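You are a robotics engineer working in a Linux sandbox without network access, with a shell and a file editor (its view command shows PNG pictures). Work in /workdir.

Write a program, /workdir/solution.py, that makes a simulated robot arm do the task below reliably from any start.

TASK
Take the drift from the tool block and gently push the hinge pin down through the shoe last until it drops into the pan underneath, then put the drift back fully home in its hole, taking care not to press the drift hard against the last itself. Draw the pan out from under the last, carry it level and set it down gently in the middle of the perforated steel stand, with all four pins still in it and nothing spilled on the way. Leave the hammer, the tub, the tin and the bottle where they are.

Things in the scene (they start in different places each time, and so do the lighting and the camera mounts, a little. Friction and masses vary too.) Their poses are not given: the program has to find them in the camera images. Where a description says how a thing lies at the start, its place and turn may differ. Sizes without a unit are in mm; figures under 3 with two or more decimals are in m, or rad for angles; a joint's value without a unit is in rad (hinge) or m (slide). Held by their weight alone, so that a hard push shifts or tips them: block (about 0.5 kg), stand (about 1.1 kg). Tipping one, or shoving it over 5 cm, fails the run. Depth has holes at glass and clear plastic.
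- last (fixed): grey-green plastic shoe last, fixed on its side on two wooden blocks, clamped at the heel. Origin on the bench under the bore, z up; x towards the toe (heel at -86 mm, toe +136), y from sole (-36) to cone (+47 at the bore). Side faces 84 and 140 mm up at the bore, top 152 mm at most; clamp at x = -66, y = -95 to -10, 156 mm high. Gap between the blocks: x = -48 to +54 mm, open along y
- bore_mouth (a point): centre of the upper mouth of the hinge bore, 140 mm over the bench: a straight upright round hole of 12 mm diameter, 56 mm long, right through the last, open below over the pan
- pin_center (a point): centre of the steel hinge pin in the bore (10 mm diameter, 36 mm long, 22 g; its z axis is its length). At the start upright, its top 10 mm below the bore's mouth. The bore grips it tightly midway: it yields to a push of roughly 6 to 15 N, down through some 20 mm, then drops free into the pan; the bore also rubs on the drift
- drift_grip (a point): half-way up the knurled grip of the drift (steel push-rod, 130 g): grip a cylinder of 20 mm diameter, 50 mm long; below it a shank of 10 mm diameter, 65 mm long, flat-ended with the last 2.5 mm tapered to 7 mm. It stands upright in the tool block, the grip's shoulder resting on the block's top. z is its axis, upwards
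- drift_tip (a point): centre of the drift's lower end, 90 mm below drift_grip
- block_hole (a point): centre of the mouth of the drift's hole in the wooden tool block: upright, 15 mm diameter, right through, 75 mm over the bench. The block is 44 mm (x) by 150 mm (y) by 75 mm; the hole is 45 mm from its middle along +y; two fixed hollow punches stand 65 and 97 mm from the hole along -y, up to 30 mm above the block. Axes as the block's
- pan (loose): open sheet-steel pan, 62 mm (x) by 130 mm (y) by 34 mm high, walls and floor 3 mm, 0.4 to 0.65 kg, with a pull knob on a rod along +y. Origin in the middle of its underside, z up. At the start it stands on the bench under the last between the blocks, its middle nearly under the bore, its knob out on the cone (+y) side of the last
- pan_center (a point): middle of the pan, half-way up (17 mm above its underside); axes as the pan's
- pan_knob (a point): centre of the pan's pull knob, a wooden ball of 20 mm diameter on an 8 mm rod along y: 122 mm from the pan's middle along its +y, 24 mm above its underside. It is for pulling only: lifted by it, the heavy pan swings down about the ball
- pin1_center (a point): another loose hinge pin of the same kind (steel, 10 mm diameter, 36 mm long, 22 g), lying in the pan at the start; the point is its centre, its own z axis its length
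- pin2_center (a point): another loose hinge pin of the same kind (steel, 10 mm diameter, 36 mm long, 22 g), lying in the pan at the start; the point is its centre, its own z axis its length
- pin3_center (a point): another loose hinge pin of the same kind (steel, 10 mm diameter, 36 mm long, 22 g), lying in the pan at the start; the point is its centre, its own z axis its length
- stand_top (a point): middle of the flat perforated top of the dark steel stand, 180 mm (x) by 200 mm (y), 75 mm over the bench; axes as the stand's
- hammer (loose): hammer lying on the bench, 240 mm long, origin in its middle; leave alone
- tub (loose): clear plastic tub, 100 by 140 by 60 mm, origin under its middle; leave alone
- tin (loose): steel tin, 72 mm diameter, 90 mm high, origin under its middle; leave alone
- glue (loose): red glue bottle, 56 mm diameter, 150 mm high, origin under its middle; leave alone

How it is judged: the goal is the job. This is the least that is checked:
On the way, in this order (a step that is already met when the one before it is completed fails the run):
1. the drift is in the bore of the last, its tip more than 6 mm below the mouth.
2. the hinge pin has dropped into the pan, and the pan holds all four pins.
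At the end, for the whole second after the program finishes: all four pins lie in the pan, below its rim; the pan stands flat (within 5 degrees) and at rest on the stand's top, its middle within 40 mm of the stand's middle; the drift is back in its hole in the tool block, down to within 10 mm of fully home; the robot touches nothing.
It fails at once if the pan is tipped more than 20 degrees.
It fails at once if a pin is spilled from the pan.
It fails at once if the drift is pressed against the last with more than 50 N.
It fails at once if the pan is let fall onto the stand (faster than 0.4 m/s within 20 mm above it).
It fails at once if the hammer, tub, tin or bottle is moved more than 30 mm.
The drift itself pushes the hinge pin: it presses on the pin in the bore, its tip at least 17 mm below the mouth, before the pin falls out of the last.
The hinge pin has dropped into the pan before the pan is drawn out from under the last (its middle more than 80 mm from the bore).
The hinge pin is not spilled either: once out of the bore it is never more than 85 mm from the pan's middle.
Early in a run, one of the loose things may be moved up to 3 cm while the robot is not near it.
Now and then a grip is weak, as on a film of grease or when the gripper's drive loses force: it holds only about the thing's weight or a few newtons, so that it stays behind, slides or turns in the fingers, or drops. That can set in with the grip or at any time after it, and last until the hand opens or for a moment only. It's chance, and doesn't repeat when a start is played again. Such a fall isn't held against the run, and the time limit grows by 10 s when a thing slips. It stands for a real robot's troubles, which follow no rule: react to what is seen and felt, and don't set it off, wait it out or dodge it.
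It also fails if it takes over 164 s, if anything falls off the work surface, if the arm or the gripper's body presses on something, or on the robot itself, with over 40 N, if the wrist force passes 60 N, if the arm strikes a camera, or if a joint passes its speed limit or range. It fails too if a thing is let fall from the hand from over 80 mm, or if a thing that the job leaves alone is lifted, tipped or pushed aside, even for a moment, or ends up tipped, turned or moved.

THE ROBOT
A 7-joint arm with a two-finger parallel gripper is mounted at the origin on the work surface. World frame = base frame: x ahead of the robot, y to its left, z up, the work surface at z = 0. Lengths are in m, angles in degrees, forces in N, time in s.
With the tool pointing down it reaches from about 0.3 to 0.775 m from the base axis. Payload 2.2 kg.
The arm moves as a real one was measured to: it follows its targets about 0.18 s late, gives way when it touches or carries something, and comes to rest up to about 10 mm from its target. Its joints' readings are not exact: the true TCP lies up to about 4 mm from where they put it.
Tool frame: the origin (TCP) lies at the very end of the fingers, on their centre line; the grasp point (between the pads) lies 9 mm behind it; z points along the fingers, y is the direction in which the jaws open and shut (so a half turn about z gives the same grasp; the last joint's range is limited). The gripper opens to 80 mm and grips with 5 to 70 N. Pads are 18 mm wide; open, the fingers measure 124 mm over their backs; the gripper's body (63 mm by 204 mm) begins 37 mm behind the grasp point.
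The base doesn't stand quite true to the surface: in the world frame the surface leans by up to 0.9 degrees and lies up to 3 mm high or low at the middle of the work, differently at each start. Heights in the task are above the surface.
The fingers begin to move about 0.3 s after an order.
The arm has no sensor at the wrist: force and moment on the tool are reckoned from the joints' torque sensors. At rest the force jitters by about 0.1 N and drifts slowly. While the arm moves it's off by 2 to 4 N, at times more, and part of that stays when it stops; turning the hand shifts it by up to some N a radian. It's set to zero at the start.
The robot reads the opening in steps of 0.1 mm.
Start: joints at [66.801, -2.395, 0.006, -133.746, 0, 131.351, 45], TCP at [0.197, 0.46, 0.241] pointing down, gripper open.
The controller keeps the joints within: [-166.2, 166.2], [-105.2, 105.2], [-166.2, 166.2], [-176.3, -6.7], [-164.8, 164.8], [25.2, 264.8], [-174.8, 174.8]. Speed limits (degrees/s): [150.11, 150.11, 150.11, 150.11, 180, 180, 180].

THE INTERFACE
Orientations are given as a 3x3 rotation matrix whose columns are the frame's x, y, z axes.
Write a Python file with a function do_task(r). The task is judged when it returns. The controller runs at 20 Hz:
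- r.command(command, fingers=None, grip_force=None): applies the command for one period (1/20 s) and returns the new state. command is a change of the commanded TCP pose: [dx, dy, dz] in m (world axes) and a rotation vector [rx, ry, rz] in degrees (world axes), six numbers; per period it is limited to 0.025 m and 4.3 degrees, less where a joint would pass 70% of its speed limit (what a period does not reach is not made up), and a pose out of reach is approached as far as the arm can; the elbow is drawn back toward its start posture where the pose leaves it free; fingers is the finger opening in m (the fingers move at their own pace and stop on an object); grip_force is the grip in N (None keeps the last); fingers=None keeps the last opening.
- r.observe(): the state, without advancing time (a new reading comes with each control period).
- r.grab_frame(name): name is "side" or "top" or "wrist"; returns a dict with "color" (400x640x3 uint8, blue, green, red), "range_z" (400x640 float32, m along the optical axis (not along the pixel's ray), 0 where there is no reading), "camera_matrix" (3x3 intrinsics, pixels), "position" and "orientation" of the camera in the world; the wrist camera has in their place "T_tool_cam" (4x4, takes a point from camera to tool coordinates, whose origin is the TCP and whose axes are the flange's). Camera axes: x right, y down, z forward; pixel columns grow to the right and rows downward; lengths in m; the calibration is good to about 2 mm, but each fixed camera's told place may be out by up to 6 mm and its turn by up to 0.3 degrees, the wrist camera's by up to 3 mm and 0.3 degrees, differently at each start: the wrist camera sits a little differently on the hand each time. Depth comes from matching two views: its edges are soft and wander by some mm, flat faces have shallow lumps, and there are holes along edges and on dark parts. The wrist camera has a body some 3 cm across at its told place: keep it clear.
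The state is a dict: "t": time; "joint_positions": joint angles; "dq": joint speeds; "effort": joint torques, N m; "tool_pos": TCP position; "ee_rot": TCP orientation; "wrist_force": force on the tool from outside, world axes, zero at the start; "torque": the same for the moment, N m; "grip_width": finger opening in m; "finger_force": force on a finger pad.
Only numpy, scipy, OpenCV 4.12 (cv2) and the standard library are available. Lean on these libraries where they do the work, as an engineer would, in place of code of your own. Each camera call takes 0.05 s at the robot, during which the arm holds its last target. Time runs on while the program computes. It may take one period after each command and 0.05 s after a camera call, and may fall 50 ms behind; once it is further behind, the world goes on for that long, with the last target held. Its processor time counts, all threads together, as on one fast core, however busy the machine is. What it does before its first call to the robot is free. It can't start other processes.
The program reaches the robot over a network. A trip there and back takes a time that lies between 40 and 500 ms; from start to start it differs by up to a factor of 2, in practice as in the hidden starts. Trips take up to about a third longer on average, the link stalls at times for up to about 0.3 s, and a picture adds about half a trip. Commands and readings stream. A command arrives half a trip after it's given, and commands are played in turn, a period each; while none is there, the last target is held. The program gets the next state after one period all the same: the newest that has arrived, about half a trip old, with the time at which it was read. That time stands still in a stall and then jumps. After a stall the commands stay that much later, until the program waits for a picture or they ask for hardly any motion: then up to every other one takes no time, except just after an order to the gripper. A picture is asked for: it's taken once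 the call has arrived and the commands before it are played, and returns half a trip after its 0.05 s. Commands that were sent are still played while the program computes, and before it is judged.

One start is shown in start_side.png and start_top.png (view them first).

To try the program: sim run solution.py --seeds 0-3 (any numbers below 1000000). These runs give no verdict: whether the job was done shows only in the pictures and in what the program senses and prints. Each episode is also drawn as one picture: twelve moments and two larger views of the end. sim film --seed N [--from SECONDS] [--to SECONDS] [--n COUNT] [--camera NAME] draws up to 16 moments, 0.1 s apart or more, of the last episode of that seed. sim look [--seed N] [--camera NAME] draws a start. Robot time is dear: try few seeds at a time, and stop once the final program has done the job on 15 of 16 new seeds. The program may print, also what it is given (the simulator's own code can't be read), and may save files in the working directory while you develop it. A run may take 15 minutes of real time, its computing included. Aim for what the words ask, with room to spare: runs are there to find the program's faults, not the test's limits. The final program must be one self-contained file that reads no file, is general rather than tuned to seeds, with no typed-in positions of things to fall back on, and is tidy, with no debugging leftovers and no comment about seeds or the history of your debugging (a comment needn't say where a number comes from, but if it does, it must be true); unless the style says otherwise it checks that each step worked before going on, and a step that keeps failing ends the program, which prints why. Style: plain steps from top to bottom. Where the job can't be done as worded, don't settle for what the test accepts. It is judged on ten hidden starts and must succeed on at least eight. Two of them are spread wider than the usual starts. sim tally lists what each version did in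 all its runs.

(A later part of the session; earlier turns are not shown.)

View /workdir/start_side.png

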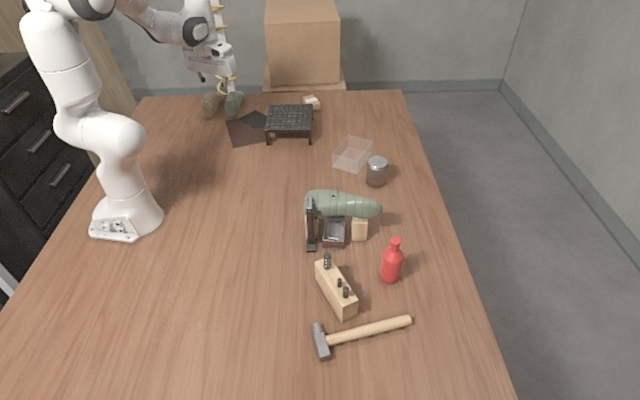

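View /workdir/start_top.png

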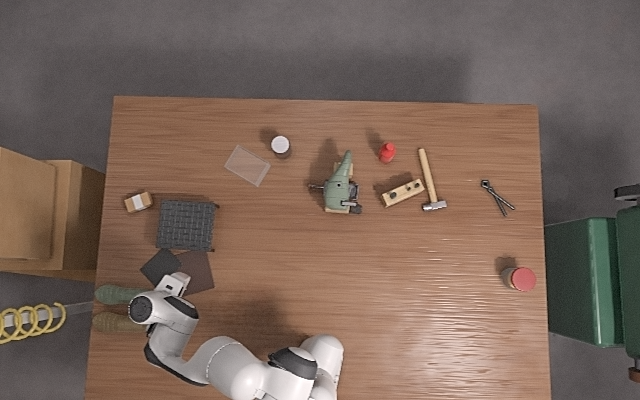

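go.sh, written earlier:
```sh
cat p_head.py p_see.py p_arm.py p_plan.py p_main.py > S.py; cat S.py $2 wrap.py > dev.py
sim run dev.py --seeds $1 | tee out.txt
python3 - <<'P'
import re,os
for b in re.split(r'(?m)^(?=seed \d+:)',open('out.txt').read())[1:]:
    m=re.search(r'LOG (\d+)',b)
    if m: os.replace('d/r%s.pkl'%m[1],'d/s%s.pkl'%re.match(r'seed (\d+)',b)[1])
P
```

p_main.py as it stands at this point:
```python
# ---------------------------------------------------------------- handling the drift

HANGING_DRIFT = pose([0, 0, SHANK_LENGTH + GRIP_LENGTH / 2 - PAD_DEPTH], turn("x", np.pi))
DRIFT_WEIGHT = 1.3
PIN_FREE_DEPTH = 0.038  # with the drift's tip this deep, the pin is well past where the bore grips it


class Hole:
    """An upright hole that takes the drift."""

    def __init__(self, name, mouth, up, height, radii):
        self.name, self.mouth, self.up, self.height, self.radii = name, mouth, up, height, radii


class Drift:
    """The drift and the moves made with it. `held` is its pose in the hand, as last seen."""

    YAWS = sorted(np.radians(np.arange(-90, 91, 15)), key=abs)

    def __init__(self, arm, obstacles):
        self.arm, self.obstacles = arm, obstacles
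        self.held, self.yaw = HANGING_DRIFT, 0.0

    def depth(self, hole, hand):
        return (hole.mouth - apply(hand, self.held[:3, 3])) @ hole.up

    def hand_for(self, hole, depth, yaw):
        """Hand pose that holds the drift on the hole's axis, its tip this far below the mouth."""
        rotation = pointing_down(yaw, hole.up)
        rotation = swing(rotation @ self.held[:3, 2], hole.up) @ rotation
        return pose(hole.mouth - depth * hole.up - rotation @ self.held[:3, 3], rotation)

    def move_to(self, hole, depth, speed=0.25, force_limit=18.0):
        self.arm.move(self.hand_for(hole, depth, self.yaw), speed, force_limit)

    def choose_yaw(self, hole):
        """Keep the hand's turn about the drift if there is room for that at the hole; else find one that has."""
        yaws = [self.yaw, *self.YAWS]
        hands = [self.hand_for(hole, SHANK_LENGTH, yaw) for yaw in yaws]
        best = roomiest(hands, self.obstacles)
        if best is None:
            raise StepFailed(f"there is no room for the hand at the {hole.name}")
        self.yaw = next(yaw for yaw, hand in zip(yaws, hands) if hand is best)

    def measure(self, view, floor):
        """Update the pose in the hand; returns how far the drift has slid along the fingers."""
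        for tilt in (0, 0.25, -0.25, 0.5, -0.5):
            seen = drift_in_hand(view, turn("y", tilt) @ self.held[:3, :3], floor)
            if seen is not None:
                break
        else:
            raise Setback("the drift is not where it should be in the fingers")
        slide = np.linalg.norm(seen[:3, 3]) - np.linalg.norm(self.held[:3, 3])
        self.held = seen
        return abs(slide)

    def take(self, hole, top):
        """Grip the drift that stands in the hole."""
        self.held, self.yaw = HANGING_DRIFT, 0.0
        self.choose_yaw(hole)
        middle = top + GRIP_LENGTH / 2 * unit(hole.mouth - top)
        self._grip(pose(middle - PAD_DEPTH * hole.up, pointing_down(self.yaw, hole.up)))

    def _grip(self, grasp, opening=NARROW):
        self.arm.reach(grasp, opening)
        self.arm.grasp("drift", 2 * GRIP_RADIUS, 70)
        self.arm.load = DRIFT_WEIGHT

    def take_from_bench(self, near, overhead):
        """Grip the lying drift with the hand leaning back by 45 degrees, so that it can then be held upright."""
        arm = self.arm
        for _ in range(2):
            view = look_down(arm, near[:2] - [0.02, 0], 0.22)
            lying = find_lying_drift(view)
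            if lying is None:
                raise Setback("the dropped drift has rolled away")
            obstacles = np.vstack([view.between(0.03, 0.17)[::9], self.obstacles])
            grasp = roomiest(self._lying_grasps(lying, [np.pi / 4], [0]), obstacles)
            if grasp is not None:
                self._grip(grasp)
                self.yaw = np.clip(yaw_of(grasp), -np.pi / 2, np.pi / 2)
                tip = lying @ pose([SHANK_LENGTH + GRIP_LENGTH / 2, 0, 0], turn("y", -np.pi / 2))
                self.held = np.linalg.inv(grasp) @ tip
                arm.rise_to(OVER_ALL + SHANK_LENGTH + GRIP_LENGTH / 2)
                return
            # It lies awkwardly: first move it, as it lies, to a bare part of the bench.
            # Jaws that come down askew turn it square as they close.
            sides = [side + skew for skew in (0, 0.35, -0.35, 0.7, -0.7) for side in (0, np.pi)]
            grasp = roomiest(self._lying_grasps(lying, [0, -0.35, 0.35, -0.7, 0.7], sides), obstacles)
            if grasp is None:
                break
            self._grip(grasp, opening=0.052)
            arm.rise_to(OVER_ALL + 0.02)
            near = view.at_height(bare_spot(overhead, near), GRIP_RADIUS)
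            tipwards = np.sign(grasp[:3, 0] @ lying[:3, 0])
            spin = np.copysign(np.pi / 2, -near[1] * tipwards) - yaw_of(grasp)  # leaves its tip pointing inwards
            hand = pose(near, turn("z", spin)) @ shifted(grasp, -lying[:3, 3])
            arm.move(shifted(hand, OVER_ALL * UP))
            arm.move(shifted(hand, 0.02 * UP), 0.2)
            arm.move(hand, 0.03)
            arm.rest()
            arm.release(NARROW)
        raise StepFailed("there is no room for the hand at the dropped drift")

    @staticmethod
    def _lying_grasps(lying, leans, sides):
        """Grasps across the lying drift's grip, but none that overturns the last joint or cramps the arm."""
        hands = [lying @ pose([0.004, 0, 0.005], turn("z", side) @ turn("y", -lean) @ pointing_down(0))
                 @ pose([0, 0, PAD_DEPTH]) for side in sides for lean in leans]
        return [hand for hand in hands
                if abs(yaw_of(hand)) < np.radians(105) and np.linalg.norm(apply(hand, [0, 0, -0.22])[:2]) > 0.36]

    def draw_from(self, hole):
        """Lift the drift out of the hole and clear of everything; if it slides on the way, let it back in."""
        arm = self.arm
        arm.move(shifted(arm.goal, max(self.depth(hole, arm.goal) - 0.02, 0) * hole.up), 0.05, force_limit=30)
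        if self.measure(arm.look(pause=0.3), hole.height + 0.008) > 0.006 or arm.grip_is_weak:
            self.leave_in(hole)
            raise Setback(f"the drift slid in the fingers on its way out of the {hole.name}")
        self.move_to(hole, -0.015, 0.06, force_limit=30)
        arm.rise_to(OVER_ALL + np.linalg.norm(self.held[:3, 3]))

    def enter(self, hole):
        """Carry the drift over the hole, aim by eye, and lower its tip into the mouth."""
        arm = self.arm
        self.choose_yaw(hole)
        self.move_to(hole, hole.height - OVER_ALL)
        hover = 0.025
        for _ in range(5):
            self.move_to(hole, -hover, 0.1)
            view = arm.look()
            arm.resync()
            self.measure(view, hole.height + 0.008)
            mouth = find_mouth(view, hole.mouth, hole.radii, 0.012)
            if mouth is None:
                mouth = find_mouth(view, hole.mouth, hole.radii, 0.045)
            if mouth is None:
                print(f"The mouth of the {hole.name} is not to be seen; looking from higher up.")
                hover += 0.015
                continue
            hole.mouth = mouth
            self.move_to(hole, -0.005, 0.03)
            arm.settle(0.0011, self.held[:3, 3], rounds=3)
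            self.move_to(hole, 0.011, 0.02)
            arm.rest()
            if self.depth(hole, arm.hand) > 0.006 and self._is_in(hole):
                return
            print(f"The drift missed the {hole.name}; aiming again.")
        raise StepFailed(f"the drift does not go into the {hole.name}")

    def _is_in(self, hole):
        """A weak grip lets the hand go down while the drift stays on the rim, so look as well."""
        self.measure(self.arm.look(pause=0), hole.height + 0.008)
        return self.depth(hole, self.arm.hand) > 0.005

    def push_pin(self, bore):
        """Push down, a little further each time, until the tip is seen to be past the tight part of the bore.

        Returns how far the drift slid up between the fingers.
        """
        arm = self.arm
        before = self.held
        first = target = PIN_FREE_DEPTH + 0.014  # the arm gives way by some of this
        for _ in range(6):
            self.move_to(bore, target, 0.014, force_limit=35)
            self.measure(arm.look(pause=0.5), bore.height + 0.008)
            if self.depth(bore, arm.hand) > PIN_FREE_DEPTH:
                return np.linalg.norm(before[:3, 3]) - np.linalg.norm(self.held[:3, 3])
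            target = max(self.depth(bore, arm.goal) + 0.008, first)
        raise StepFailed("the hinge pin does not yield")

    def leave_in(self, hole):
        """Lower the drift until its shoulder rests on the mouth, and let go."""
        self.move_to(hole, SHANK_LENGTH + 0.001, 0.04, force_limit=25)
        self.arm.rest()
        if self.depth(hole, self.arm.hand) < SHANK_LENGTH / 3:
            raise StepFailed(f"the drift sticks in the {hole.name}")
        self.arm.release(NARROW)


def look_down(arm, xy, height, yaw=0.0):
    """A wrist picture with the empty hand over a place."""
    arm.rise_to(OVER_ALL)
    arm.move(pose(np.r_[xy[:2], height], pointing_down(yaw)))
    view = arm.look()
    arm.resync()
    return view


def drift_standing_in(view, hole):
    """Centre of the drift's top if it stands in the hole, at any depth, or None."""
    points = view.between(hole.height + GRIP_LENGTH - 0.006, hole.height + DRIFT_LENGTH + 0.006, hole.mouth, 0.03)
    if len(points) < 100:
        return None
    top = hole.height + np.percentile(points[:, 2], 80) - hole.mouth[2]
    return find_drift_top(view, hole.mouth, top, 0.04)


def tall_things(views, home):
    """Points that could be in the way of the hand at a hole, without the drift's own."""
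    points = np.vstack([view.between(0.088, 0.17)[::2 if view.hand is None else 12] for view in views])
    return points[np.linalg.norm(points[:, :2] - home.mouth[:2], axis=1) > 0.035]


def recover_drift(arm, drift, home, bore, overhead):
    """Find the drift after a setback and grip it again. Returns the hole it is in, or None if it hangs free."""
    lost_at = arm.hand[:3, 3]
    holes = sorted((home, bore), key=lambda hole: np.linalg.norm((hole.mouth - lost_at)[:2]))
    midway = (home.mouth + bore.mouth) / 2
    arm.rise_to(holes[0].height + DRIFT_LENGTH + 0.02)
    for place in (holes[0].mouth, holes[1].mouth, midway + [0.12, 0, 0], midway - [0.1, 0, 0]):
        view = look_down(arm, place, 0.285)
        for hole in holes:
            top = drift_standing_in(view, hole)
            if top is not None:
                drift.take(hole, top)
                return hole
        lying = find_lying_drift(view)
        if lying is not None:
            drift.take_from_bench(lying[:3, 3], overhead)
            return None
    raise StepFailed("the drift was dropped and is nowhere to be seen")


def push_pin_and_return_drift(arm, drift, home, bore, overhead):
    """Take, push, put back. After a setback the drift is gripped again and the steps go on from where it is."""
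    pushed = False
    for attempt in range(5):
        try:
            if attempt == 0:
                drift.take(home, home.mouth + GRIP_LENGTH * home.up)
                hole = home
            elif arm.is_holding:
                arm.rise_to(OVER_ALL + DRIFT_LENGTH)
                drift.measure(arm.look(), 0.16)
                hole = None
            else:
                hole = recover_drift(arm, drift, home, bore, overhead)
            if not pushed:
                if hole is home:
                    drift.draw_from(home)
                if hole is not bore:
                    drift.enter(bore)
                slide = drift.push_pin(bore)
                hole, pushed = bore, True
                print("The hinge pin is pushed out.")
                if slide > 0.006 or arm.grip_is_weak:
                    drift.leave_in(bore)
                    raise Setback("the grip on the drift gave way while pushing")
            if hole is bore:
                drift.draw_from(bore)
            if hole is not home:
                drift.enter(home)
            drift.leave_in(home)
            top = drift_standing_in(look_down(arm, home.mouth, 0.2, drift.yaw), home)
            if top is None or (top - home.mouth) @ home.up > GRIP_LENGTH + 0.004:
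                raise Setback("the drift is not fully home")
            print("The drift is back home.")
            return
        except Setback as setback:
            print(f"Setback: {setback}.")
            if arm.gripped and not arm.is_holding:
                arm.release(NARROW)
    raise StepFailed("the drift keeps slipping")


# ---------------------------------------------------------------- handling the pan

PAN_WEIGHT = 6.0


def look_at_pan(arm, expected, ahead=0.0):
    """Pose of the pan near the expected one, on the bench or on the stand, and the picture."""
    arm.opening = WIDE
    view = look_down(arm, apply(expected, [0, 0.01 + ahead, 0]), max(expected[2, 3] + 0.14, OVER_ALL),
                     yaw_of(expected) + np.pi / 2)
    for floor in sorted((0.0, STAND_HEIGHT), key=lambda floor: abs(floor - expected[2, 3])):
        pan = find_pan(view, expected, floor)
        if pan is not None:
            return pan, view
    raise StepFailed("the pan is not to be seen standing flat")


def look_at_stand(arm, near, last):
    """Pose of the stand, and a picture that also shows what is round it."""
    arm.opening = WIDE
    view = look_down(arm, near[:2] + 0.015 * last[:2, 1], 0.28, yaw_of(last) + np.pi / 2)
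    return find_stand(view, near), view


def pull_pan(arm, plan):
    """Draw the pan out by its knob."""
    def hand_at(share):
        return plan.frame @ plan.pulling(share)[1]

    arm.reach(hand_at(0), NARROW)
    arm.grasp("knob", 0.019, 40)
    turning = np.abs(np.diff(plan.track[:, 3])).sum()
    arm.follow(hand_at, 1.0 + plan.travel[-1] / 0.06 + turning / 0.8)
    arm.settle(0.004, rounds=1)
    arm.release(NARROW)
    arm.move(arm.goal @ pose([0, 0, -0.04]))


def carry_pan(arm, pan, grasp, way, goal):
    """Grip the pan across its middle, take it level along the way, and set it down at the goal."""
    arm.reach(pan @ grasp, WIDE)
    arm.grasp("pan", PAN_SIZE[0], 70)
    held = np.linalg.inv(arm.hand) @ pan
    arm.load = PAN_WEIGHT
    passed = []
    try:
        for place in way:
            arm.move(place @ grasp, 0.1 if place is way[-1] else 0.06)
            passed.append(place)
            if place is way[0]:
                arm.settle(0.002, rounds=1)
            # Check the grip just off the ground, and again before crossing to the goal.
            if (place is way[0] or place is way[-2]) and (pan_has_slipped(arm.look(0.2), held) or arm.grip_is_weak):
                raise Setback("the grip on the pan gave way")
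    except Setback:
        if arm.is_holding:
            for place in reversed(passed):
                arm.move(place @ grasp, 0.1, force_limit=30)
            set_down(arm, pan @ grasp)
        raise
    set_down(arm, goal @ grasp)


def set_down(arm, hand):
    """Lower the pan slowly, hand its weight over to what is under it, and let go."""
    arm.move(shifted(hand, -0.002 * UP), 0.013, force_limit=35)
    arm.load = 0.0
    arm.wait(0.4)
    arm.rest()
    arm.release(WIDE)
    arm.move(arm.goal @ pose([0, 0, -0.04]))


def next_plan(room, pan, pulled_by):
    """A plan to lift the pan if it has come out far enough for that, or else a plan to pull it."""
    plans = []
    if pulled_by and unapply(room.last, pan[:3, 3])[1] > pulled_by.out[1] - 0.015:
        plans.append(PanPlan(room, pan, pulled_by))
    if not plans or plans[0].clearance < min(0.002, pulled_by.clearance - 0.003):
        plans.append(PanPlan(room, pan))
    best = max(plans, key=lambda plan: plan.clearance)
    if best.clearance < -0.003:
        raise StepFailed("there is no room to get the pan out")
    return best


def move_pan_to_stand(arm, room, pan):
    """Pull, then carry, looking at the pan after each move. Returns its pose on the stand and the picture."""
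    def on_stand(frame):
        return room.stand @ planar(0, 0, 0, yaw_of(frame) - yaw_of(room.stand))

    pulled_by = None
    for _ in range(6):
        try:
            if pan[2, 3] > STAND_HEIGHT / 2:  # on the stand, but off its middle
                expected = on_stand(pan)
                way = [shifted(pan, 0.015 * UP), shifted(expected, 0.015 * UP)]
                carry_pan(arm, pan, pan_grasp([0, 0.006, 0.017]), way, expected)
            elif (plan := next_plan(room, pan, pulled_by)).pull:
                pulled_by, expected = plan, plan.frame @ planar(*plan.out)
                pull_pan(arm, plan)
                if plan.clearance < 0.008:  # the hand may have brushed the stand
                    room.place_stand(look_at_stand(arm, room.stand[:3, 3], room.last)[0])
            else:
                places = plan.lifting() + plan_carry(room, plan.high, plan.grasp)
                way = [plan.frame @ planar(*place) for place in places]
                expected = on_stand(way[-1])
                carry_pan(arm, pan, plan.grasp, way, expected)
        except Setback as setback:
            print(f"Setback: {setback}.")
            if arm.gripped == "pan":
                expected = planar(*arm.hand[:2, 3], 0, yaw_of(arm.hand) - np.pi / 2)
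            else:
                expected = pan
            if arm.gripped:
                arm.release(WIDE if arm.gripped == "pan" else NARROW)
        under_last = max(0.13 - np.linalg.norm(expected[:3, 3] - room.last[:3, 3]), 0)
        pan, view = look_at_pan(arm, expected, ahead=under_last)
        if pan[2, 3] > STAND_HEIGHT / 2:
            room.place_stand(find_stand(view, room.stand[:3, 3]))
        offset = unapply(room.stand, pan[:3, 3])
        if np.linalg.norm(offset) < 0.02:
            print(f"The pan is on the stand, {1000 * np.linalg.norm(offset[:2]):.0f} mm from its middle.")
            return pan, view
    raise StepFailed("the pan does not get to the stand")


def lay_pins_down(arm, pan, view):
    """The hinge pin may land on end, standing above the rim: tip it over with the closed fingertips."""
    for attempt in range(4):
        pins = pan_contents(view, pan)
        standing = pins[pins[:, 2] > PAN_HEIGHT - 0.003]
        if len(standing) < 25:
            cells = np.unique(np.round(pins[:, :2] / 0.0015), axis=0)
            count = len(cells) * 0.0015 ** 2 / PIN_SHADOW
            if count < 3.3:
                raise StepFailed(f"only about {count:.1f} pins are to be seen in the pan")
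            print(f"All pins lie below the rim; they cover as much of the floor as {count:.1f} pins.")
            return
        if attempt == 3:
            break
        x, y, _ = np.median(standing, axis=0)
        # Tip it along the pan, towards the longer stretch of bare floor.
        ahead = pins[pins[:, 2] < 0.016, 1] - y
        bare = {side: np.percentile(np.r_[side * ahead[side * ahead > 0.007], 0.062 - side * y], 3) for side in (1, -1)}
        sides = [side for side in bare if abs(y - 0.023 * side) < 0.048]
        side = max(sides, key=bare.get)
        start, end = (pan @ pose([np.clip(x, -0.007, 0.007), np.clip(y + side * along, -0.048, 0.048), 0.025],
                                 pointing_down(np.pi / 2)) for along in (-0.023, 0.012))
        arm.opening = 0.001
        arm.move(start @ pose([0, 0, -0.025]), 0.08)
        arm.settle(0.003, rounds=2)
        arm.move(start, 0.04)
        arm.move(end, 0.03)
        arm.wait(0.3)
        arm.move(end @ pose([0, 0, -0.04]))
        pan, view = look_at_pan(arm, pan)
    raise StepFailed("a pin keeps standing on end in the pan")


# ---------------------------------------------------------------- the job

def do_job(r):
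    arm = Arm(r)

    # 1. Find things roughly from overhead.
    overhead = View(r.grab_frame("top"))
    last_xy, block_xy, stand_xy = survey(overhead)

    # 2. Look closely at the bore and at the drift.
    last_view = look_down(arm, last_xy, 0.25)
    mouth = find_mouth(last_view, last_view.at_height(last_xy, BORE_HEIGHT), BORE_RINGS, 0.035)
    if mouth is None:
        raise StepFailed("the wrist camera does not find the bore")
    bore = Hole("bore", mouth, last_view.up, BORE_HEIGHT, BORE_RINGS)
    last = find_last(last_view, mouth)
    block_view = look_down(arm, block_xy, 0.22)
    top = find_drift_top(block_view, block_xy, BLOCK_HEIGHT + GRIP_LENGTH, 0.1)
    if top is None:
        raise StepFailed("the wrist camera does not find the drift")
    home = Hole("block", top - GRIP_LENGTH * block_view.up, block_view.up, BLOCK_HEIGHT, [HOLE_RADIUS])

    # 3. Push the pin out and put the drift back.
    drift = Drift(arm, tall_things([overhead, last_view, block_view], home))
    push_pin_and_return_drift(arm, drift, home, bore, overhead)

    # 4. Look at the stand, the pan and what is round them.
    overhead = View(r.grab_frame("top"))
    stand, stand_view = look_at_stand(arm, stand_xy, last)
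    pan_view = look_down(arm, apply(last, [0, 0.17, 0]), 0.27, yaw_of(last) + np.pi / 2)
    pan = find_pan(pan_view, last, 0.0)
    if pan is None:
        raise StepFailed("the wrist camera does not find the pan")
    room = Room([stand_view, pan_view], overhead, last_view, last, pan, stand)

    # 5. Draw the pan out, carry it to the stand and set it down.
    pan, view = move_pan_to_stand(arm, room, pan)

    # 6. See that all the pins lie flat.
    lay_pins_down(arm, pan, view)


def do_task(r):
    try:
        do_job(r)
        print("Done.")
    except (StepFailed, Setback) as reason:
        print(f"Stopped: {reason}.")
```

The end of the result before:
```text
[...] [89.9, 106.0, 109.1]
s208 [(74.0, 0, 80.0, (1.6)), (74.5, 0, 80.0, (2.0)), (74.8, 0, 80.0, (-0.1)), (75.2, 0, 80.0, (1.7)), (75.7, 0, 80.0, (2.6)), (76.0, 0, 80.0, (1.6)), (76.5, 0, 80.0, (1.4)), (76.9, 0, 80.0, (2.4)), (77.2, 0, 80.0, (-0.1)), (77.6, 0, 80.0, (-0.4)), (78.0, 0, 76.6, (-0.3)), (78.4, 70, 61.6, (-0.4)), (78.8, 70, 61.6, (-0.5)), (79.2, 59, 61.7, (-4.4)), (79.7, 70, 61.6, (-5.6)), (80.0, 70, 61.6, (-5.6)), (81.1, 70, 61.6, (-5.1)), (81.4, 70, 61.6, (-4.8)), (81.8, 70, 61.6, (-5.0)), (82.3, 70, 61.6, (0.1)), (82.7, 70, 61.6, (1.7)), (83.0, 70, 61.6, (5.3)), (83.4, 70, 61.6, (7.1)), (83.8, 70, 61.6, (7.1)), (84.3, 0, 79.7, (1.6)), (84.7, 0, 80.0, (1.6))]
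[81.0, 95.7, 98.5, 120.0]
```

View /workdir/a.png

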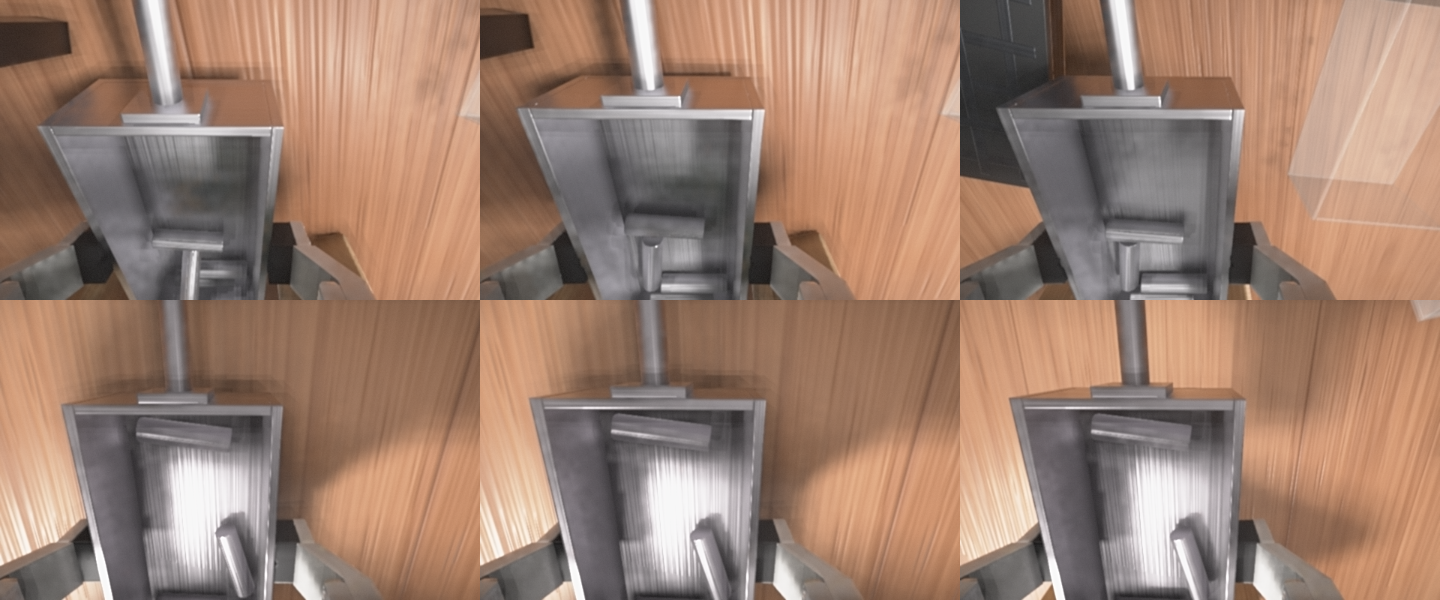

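```bash
cd /workdir && cat p_head.py p_see.py p_arm.py p_plan.py p_main.py > solution.py && python3 -m py_compile solution.py && awk 'length>120' solution.py; diff <(cat p_plan.bak p_main.bak) <(cat p_plan.py p_main.py) | grep '^>' ; sim run solution.py --seeds 224-227 2>&1 | grep -v "pushed out\|back home\|drawn\|printed"
```

```text
> STAND_CORNERS = np.array([[x, y, 0] for x in (-0.5, 0.5) for y in (-0.5, 0.5)]) * [*STAND_SIZE, 0]
>     LEVELS = np.arange(0, 0.22, CELL)
>         floor = self.floor = apply(last, np.dstack([x, y, 0 * x]))
>         bottoms = np.where(bridge, np.minimum(0.222 - tops, 0.102), -1)
>         self.things = (self.LEVELS < tops[..., None]) & (self.LEVELS > bottoms[..., None])
>         self.place_stand(stand)
> 
>     def place_stand(self, stand):
>         """Put the stand, a plate with an apron on four corner legs, among the other things."""
>         self.stand = stand
>         self.spikes = unapply(self.last, apply(stand, STAND_CORNERS))
>         inset = np.array(STAND_SIZE) / 2 - np.abs(unapply(stand, self.floor)[..., :2])
>         plate, legs = (inset > 0).all(axis=2, keepdims=True), (inset < 0.016).all(axis=2, keepdims=True)
>         solid = self.things | plate & (self.LEVELS < STAND_HEIGHT) & (legs | (self.LEVELS > STAND_HEIGHT - 0.018))
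>     def spike_clearances(self, hands):
>         """Distances from the gripper's body to the stand's corners, which would fit between the body's points."""
>         hands, (low, high) = np.array(hands), HAND_BOXES[0]
>         spikes = (self.spikes - hands[:, None, :3, 3]) @ hands[:, :3, :3]
>         outside = np.maximum(low - spikes, spikes - high).reshape(-1, 3)
>         return np.linalg.norm(np.maximum(outside, 0), axis=1) + np.minimum(outside.max(axis=1), 0)
> 
>         (0.14, 0.06, 0.24, 0.2), (0, -0.4, 0.4, 0.8),  # pull: how far, and a first swing on the spot
>         (0, -0.6, 0.6, 1.5), (0, -0.9, 0.9, 1.5), (0, -0.9, 0.9, 1.5),  # pull: yaw after each third of the way
>         for guess in sorted(self._guesses(pulled_by), key=lambda numbers: np.linalg.norm(self._residuals(numbers))):
>             enough *= 0.85
>         """Starting points for the search: long and short pulls, straight or swerving round something."""
>         for swerve, (length, lean) in itertools.product((0, -0.3, 0.3), [(0.14, 0), (0.08, 0.5)]):
>             guess[[0, 6, 7]] = length, lean, -swerve
>             guess[1:5] = swerve * np.array([0.4, 0.7, 1, 1.2])
>             guess[[11, 12, 14, 16]] = -0.04 * swerve, 0.05 * lean, 0.5 * swerve, 0.06 * lean
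>         (reach, swung), yaws, self.leans, (self.roll,), on_pan, low, high = np.split(numbers, [2, 5, 7, 8, 11, 15])
>         yaws = np.interp(shares, np.linspace(0, 1, 4), np.r_[self.start[3] + swung, yaws])
>         velocity = max(reach - self.start[1], 0.001) * np.c_[-np.sin(yaws), np.cos(yaws), 0 * yaws]
>         middles = self.start[:3] + integrate.cumulative_trapezoid(velocity, shares, axis=0, initial=0)
>         self.track = np.vstack([self.start, np.c_[middles, yaws]])
>         steps = np.linalg.norm(np.diff(self.track, axis=0) * [1, 1, 1, KNOB[1]], axis=1)
>         self.travel = np.r_[0, np.cumsum(steps)]  # of the knob
>         self.grasp = pan_grasp([0, *on_pan[:2]], on_pan[2])
>         pan = planar(*(np.interp(share * self.travel[-1], self.travel, column) for column in self.track.T))
>             pulling = [self.pulling(share) for share in np.linspace(0, 1, 9)]
>         spikes = self.room.spike_clearances([frame for frame, points in placed if points is not PAN_BODY])
>         return np.r_[self.room.clearances(placed), np.tile(spikes, 3), over_bench]
> def plan_carry(room, start, grasp):
>     middle = unapply(room.last, room.stand[:3, 3])
> def look_at_stand(arm, near, last):
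>     """Pose of the stand, and a picture that also shows what is round it."""
>     arm.opening = WIDE
>     view = look_down(arm, near[:2] + 0.015 * last[:2, 1], 0.28, yaw_of(last) + np.pi / 2)
>     return find_stand(view, near), view
> 
> 
>     turning = np.abs(np.diff(plan.track[:, 3])).sum()
>     arm.follow(hand_at, 1.0 + plan.travel[-1] / 0.06 + turning / 0.8)
> def move_pan_to_stand(arm, room, pan):
>         return room.stand @ planar(0, 0, 0, yaw_of(frame) - yaw_of(room.stand))
>             if pan[2, 3] > STAND_HEIGHT / 2:  # on the stand, but off its middle
>                 if plan.clearance < 0.008:  # the hand may have brushed the stand
>                     room.place_stand(look_at_stand(arm, room.stand[:3, 3], room.last)[0])
>                 places = plan.lifting() + plan_carry(room, plan.high, plan.grasp)
>         if pan[2, 3] > STAND_HEIGHT / 2:
>             room.place_stand(find_stand(view, room.stand[:3, 3]))
>         offset = unapply(room.stand, pan[:3, 3])
>     stand, stand_view = look_at_stand(arm, stand_xy, last)
>     pan_view = look_down(arm, apply(last, [0, 0.17, 0]), 0.27, yaw_of(last) + np.pi / 2)
>     pan, view = move_pan_to_stand(arm, room, pan)
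seed 224: ran (95.19 s, 5.21 s of it while the program computed)
  peaks (forces smoothed over 0.04 s; joint_speed as a share of its limit): {'wrist_N': 7.68, 'joint_speed': 0.36}
    The pan is on the stand, 9 mm from its middle.
    All pins lie below the rim; they cover as much of the floor as 4.1 pins.
    Done.
seed 225: ran (113.02 s, 5.92 s of it while the program computed)
  peaks (forces smoothed over 0.04 s; joint_speed as a share of its limit): {'wrist_N': 6.62, 'joint_speed': 0.31}
    The pan is on the stand, 8 mm from its middle.
    All pins lie below the rim; they cover as much of the floor as 4.0 pins.
    Done.
seed 226: ran (119.42 s, 8.04 s of it while the program computed)
  peaks (forces smoothed over 0.04 s; joint_speed as a share of its limit): {'wrist_N': 7.39, 'joint_speed': 0.41}
    The pan is on the stand, 2 mm from its middle.
    All pins lie below the rim; they cover as much of the floor as 3.9 pins.
    Done.
seed 227: ran (106.91 s, 6.74 s of it while the program computed)
  peaks (forces smoothed over 0.04 s; joint_speed as a share of its limit): {'wrist_N': 7.52, 'joint_speed': 0.31}
    The pan is on the stand, 8 mm from its middle.
    All pins lie below the rim; they cover as much of the floor as 4.3 pins.
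    Done.
4 run
```

```bash
cd /workdir && sim run solution.py --seeds 228-231 2>&1 | grep -v "pushed out\|back home\|drawn\|printed"; sim tally | tail -1
```

```text
seed 228: ran (99.25 s, 6.39 s of it while the program computed)
  peaks (forces smoothed over 0.04 s; joint_speed as a share of its limit): {'wrist_N': 6.85, 'joint_speed': 0.31}
    The grip on the drift is weak (22 N); gripping again.
    The pan is on the stand, 6 mm from its middle.
    All pins lie below the rim; they cover as much of the floor as 4.5 pins.
    Done.
seed 229: ran (104.71 s, 8.03 s of it while the program computed)
  peaks (forces smoothed over 0.04 s; joint_speed as a share of its limit): {'wrist_N': 6.45, 'joint_speed': 0.39}
    The pan is on the stand, 12 mm from its middle.
    All pins lie below the rim; they cover as much of the floor as 4.0 pins.
    Done.
seed 230: ran (102.29 s, 6.95 s of it while the program computed)
  peaks (forces smoothed over 0.04 s; joint_speed as a share of its limit): {'wrist_N': 7.45, 'joint_speed': 0.3}
    The pan is on the stand, 6 mm from its middle.
    All pins lie below the rim; they cover as much of the floor as 4.1 pins.
    Done.
seed 231: ran (149.31 s, 8.83 s of it while the program computed)
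  peaks (forces smoothed over 0.04 s; joint_speed as a share of its limit): {'wrist_N': 8.86, 'joint_speed': 0.69}
    Setback: the hand did not get to its grasp.
    The grip on the knob is weak (14 N); gripping again.
    The pan is on the stand, 8 mm from its middle.
    Stopped: a pin keeps standing on end in the pan.
4 run
version 21, solution.py as it stands: 8 runs, on seeds 224-231; peak wrist force 9 N, highest fall 54 mm, largest shift of a thing to be left alone 0 mm
```

```bash
cd /workdir && cp pics/film_*_231.png a.png; sim film --seed 231 --from 118 --to 149 --n 16 --camera wrist;  sim film --seed 231 --from 8 --to 23 --n 16 --camera side
```

View /workdir/a.png

View /workdir/pics/part_4_231.png

```text
picture: /workdir/pics/part_4_231.png
picture: /workdir/pics/part_5_231.png
```

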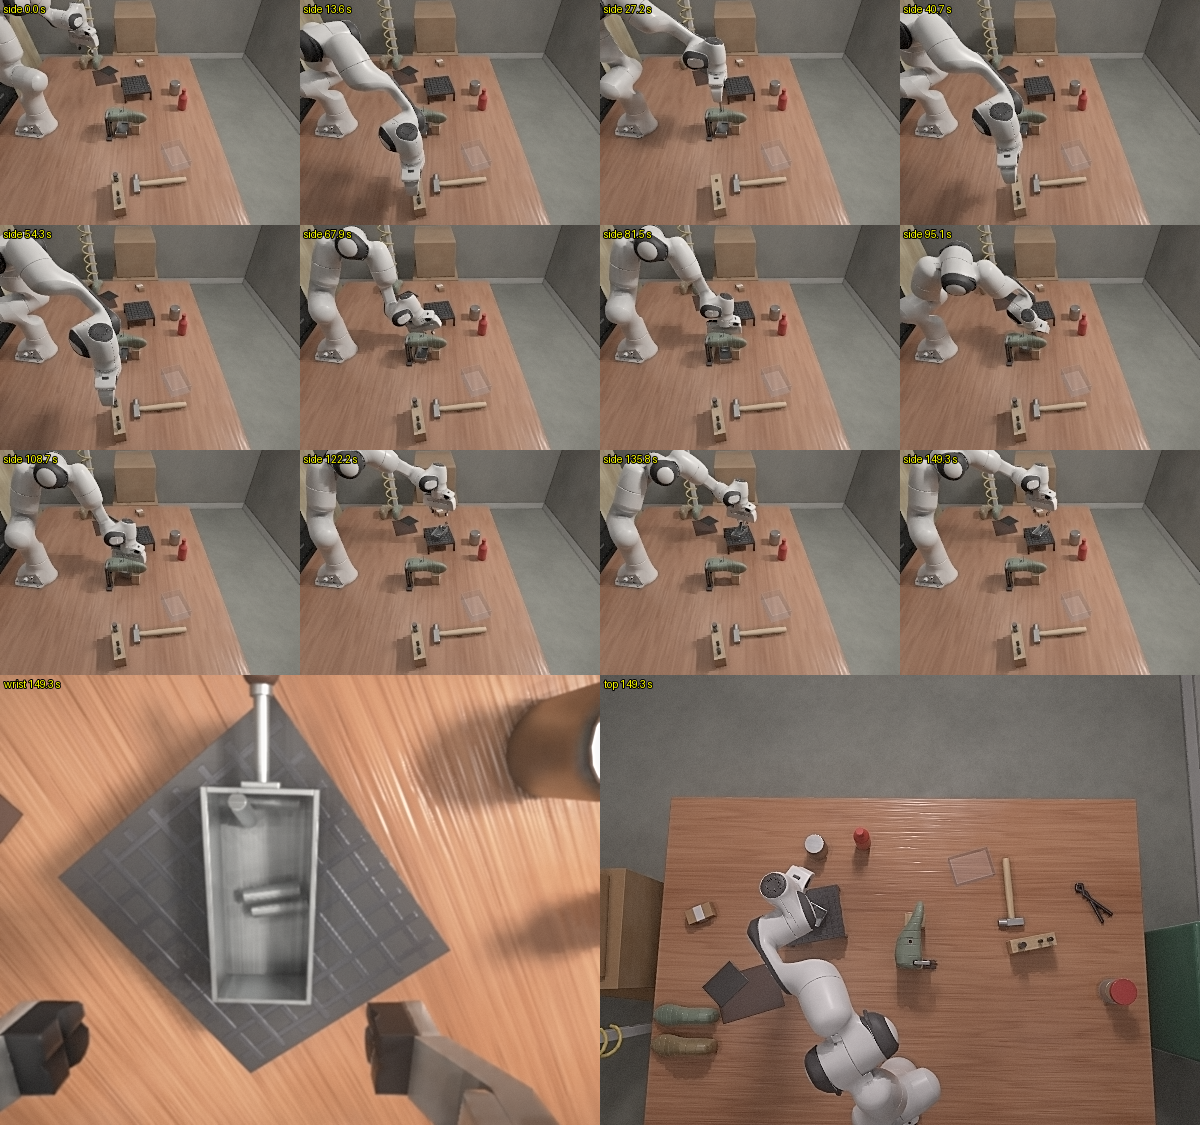

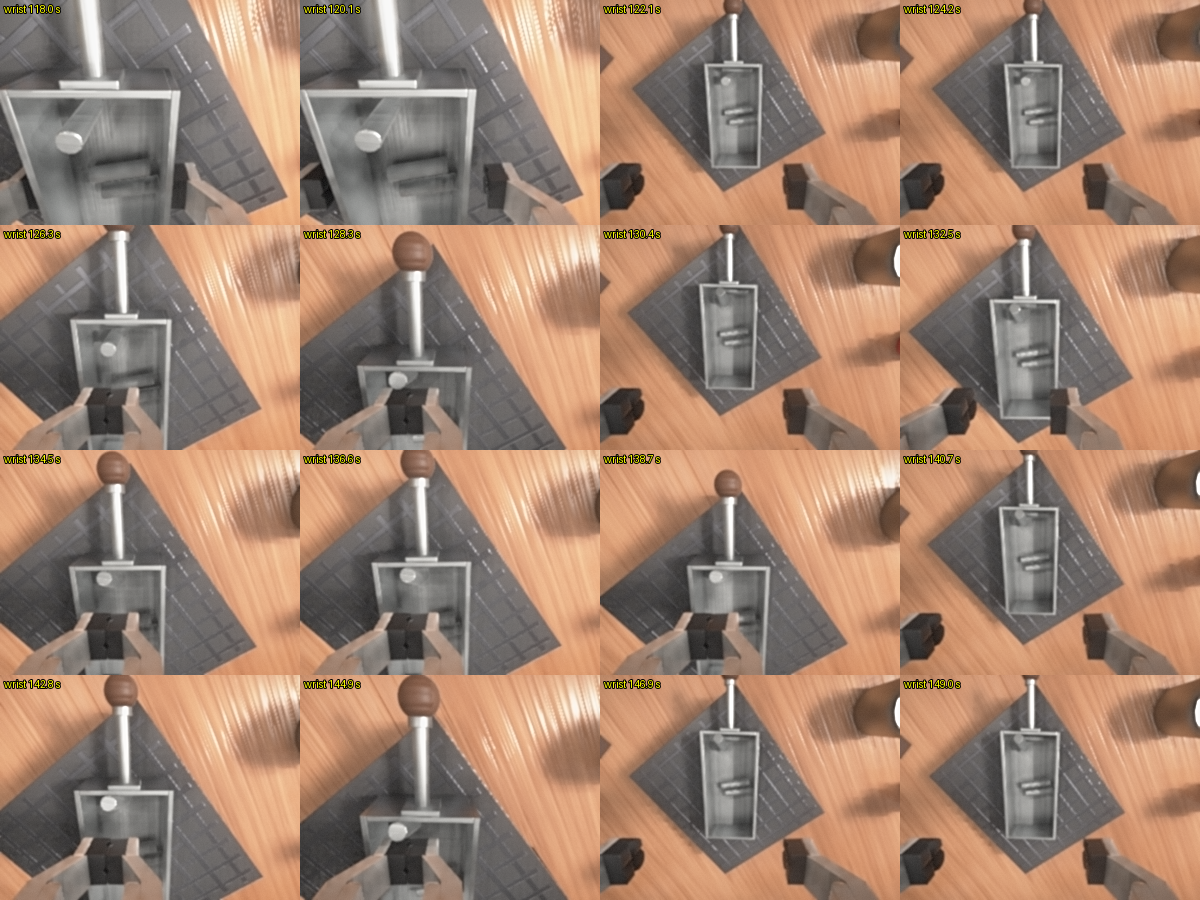

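```bash
cd /workdir && python3 - <<'E'
s=open('p_main.py').read()
a=s.index("        # Tip it along the pan"); b=s.index("        arm.opening = 0.001")
s=s[:a]+'''        # Tip it along the pan, away from a near end wall or else towards the longer stretch of bare floor.
        ahead = pins[pins[:, 2] < 0.016, 1] - y
        bare = {side: np.percentile(np.r_[side * ahead[side * ahead > 0.007], 0.062 - side * y], 3) for side in (1, -1)}
        side = max((side for side in bare if side * y < 0.02), key=bare.get)
        # With no room behind the pin, the fingertips start on the rim, where they still catch its top.
        behind = np.clip(y - 0.023 * side, -0.068, 0.068)
        start, end = (pan @ pose([np.clip(x, -0.007, 0.007), along, PAN_HEIGHT - (0.009 if abs(along) < 0.048 else 0.001)],
                                 pointing_down(np.pi / 2)) for along in (behind, y + 0.012 * side))
'''+s[b:]
s=s.replace('''        start, end = (pan @ pose([np.clip(x, -0.007, 0.007), along, PAN_HEIGHT - (0.009 if abs(along) < 0.048 else 0.001)],
                                 pointing_down(np.pi / 2)) for along in (behind, y + 0.012 * side))
''','''        start, end = (pan @ pose([np.clip(x, -0.007, 0.007), along, 0.025 if abs(along) < 0.048 else 0.033],
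                                 pointing_down(np.pi / 2)) for along in (behind, y + 0.012 * side))
''')
open('p_main.py','w').write(s)
E
bash go.sh 231 | grep -v "measure\|find_mouth\|choose_yaw\|push_pin"; python3 - <<'E'
import pickle,numpy as np
np.set_printoptions(precision=3,suppress=True,linewidth=200)
d=pickle.load(open('/workdir/d/s231.pkl','rb'))
for p,g,s,R in d['log'][::12]:
    if 60<s['t']<100: print(round(s['t'],1),s['tool_pos'],((g[:3,3]-s['tool_pos'])*1e3).round(),np.round(s['joint_positions']),np.round(s['wrist_force'],1),round(np.abs(s['dq']).max()))
E
```

```text
seed 231: ran (113.35 s, 4.04 s of it while the program computed)
  peaks (forces smoothed over 0.04 s; joint_speed as a share of its limit): {'wrist_N': 8.46, 'joint_speed': 0.68}
  printed:
    [12.9]    . settle [-1.4  0.2 -0.9]
    [25.4]    . settle [ 0.4  0.9 -0.2]
    [32.5] The hinge pin is pushed out.
    [44.1]    . settle [-0.2 -0.4 -1.2]
    [53.0] The drift is back home.
    [61.4]    . __init__ [ 0.0009  0.003   0.     -0.014 ] 10.8 out [-0.0388  0.1367  0.      0.314 ] [0.0762 0.0499] -0.33 low [-0.039   0.1395  0.015   0.3371] high [-0.039   0.1383  0.1     0.3372] [0.006 0.008] -0.0
    [71.4]    . settle [ 1.  -0.8 -0.5]
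    [79.6]    . settle [-2.1  2.  -3.9]
    [86.2]    . __init__ [-0.038   0.1342  0.      0.2582] 10.5 out [-0.038   0.1342  0.      0.2582] [0. 0.] 0.0 low [-0.038   0.1413  0.015   0.2521] high [-0.038   0.1412  0.1     0.2521] [0.006 0.008] -0.0
    [86.2]    . plan_carry [0.0682 0.3423 0.1    0.    ]
    [90.0]    . settle [ 0.2 -0.7 -0.1]
    [94.7]    . settle [0.5 2.1 0.2]
    [110.0] The pan is on the stand, 5 mm from its middle.
    [110.0] All pins lie below the rim; they cover as much of the floor as 4.0 pins.
    [110.0] Done.
    LOG 6650258046892
seed 231 drawn, picture: /workdir/pics/film_100_231.png
1 run
61.4 [0.471 0.127 0.27 ] [-1.  1. -0.] [  11.   -7.    4. -134.    1.  127.  -26.] [ 0.6 -1.9  0.3] 0
63.4 [0.471 0.127 0.27 ] [ -7. -19. -41.] [  11.   -7.    4. -134.    1.  127.  -26.] [ 0.2 -1.7  0.3] 0
64.0 [0.473 0.114 0.24 ] [-15. -31. -60.] [  11.   -7.    3. -142.   -1.  142.  -26.] [ 1.5 -1.3  0.1] 64
64.5 [0.455 0.081 0.185] [  2.   2. -99.] [   8.   -7.    2. -157.   -7.  170.  -26.] [0.3 0.7 0.7] 22
65.1 [0.448 0.081 0.134] [ 13.   3. -80.] [   5.    3.   -2. -156.  -41.  180.    2.] [-0.4 -0.1 -2. ] 99
65.8 [0.456 0.087 0.075] [ 15.  -3. -51.] [  29.   18.  -29. -149.  -60.  191.   25.] [ 0.6  0.4 -0.9] 16
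66.3 [0.468 0.083 0.048] [  3.   1. -25.] [  29.   24.  -27. -148.  -47.  194.   15.] [-0.7 -1.3  0.3] 25
67.0 [0.478 0.088 0.04 ] [ -7.  -4. -16.] [  29.   26.  -24. -147.  -36.  195.    6.] [-0.5 -1.4 -1.4] 15
67.5 [0.484 0.088 0.04 ] [-13.  -4. -16.] [  27.   26.  -21. -147.  -28.  195.   -1.] [ 0.3 -1.4  2.4] 12
68.2 [0.488 0.088 0.04 ] [-16.  -4. -16.] [  26.   26.  -19. -147.  -22.  195.   -7.] [-0.5 -1.4  5.3] 9
68.8 [0.464 0.082 0.028] [ 8.  2. -4.] [  25.   27.  -17. -151.  -17.  197.  -13.] [ 0.7  0.2 -0.4] 8
69.4 [0.465 0.082 0.027] [ 7.  2. -3.] [  24.   27.  -15. -151.  -13.  197.  -17.] [ 0.9  0.7 -0.5] 6
70.0 [0.469 0.085 0.026] [ 3. -1. -3.] [  22.   27.  -12. -150.   -9.  197.  -18.] [ 0.2 -0.8 -1.8] 4
70.6 [0.469 0.086 0.026] [ 3. -1. -2.] [  21.   27.  -11. -150.   -7.  197.  -20.] [ 0.6 -0.9 -1.5] 3
71.2 [0.47  0.085 0.025] [ 1. -1. -1.] [  19.   27.   -9. -150.   -6.  197.  -22.] [-0.1 -1.1 -1.1] 3
71.8 [0.471 0.085 0.024] [ 1. -1. -0.] [  19.   27.   -8. -150.   -5.  197.  -23.] [-0.  -2.5 -0.4] 2
72.4 [0.471 0.085 0.024] [ 1. -1. -0.] [  18.   27.   -8. -150.   -4.  197.  -24.] [ 0.4 -2.  -0.4] 2
73.0 [0.472 0.085 0.024] [-1. -1. -1.] [  18.   27.   -7. -150.   -3.  197.  -25.] [-0.6 -1.2  2.2] 1
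73.5 [0.472 0.085 0.024] [-6.  7. -1.] [  18.   27.   -7. -150.   -2.  197.  -26.] [-0.9 -1.2  2.5] 1
74.2 [0.469 0.086 0.025] [-18.  29.  -2.] [  17.   27.   -6. -150.   -2.  197.  -28.] [-0.7 -2.2 -0.5] 6
74.7 [0.459 0.099 0.025] [-25.  35.  -3.] [  17.   26.   -5. -151.   -2.  197.  -32.] [ 0.5 -2.3  0. ] 7
75.3 [0.446 0.118 0.024] [-30.  36.  -3.] [  17.   26.   -3. -153.   -3.  198.  -35.] [ 1.4 -2.8  1.3] 5
76.0 [0.427 0.139 0.024] [-28.  32.  -4.] [  18.   25.   -1. -155.   -5.  200.  -39.] [ 1.8 -3.4  1.5] 5
76.6 [0.407 0.158 0.024] [-8. 40. -4.] [  18.   24.    1. -157.   -6.  201.  -42.] [ 2.6 -3.2  0.8] 5
77.2 [0.401 0.181 0.024] [ 0. 36. -4.] [  24.   25.    1. -156.    1.  201.  -41.] [ 2.5 -3.9  1.6] 15
77.8 [0.403 0.206 0.024] [-2. 12. -4.] [  33.   25.   -3. -154.    8.  199.  -38.] [ 2.  -4.9  2. ] 12
78.4 [0.404 0.212 0.024] [-3.  6. -4.] [  36.   26.   -4. -153.    9.  198.  -36.] [ 1.3 -4.1  1.3] 1
79.0 [0.404 0.212 0.024] [-3.  6. -4.] [  37.   26.   -5. -153.    9.  198.  -36.] [ 0.3 -3.   0.3] 1
79.6 [0.404 0.216 0.024] [-2.  2. -4.] [  38.   26.   -6. -153.    9.  198.  -35.] [ 1.8 -4.   1.3] 1
80.2 [0.404 0.216 0.024] [-2.  2. -4.] [  38.   26.   -6. -153.    9.  198.  -34.] [ 3.  -3.   0.9] 1
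80.8 [0.402 0.217 0.021] [-0.  1. -1.] [  39.   26.   -6. -153.    9.  198.  -34.] [ 1.5 -2.7 -1.6] 3
81.4 [0.4   0.218 0.019] [-3. -2. 12.] [  39.   27.   -6. -153.    9.  198.  -33.] [ 0.6 -1.7 -0.9] 1
82.0 [0.4   0.218 0.019] [-12.  -5.  92.] [  39.   27.   -7. -153.    8.  198.  -33.] [ 0.  -1.4 -0.2] 1
82.6 [0.392 0.216 0.063] [ -1.  -7. 117.] [  47.   17.  -14. -157.    8.  193.  -33.] [-0.9 -0.1 -1.8] 33
83.2 [0.396 0.211 0.123] [ 26. -89.  57.] [  96.    9.  -61. -159.   15.  182.  -38.] [ 2.7 -1.3 -0.1] 17
83.8 [0.409 0.154 0.113] [ 18. -46.  67.] [  84.    7.  -60. -155.   11.  166.  -45.] [ 1.3 -2.2 -0.3] 51
85.4 [0.428 0.109 0.118] [-1. -1. 62.] [  56.    6.  -40. -149.    8.  153.  -52.] [ 1.  -1.5 -1.2] 0
86.0 [0.428 0.108 0.118] [-1.  0. 62.] [  54.    6.  -39. -149.    7.  153.  -52.] [ 0.9 -1.7 -0.5] 10
86.9 [0.428 0.108 0.118] [-0. -4. 46.] [  44.    5.  -29. -149.    5.  153.  -50.] [ 0.9 -2.7  0.9] 7
87.5 [0.428 0.108 0.145] [ -0.  -6. -10.] [  41.   -0.  -26. -149.   -3.  149.  -40.] [ 1.  -0.9  0.5] 29
88.1 [0.428 0.103 0.166] [  -0.   -1. -111.] [  36.   -4.  -22. -149.   -5.  147.  -37.] [ 1.5 -2.3  1.4] 27
88.7 [0.417 0.103 0.053] [ 11.  -1. -29.] [  30.   15.  -14. -150.    8.  165.  -45.] [-0.  -0.9 -0.3] 10
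89.3 [0.425 0.103 0.039] [  4.  -1. -25.] [  26.   18.  -10. -149.    8.  167.  -45.] [-0.2 -2.3 -0.3] 15
89.9 [0.428 0.102 0.015] [ 0. -0. -0.] [  24.   23.   -8. -147.    8.  170.  -45.] [ 2.1 -0.4  0.3] 2
90.5 [0.429 0.102 0.015] [-0. -0.  0.] [  23.   23.   -7. -147.    7.  170.  -45.] [-0.   0.   0.5] 2
91.0 [0.429 0.101 0.014] [-0.  0.  0.] [  22.   23.   -6. -147.    7.  170.  -45.] [-0.1 -0.4  0.9] 2
91.7 [0.429 0.101 0.014] [-0.  0.  0.] [  21.   23.   -6. -147.    5.  170.  -45.] [-2.4 -1.3  7.5] 2
92.3 [0.429 0.101 0.014] [-1.  1. 12.] [  20.   22.   -5. -147.    5.  170.  -44.] [-2.7 -1.4  7.6] 1
92.9 [0.426 0.103 0.023] [ 2. -1.  4.] [  20.   21.   -5. -147.    3.  169.  -41.] [ 0.4 -1.  -7.3] 3
93.5 [0.427 0.104 0.027] [ 1. -2. -0.] [  20.   20.   -5. -148.    2.  169.  -40.] [ 0.6 -1.7 -7.8] 1
94.1 [0.427 0.104 0.027] [ 1. -2.  0.] [  20.   20.   -5. -148.    1.  169.  -40.] [ 1.4 -1.1 -6.5] 1
94.7 [0.428 0.1   0.026] [0. 2. 0.] [  19.   20.   -5. -148.    0.  169.  -40.] [ 1.3 -1.2 -5.2] 1
96.2 [0.428 0.1   0.026] [1. 9. 4.] [  19.   20.   -5. -148.   -0.  169.  -40.] [-0.  -1.2 -7.6] 0
96.8 [0.428 0.104 0.028] [-0.  6. 44.] [  19.   20.   -5. -148.   -0.  168.  -38.] [ 1.8 -2.  -6.8] 4
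97.4 [0.431 0.108 0.055] [-4.  2. 60.] [  19.   15.   -5. -148.   -1.  164.  -37.] [ 1.3 -1.2 -7.8] 18
99.0 [0.427 0.11  0.115] [ 3.  4. -0.] [  19.    5.   -5. -149.   -2.  155.  -36.] [ 0.5 -1.8 -7.1] 0
99.5 [0.429 0.11  0.126] [ 37.  61. -12.] [  19.    3.   -4. -149.   -3.  153.  -36.] [ 0.7 -2.6 -7.3] 6
```

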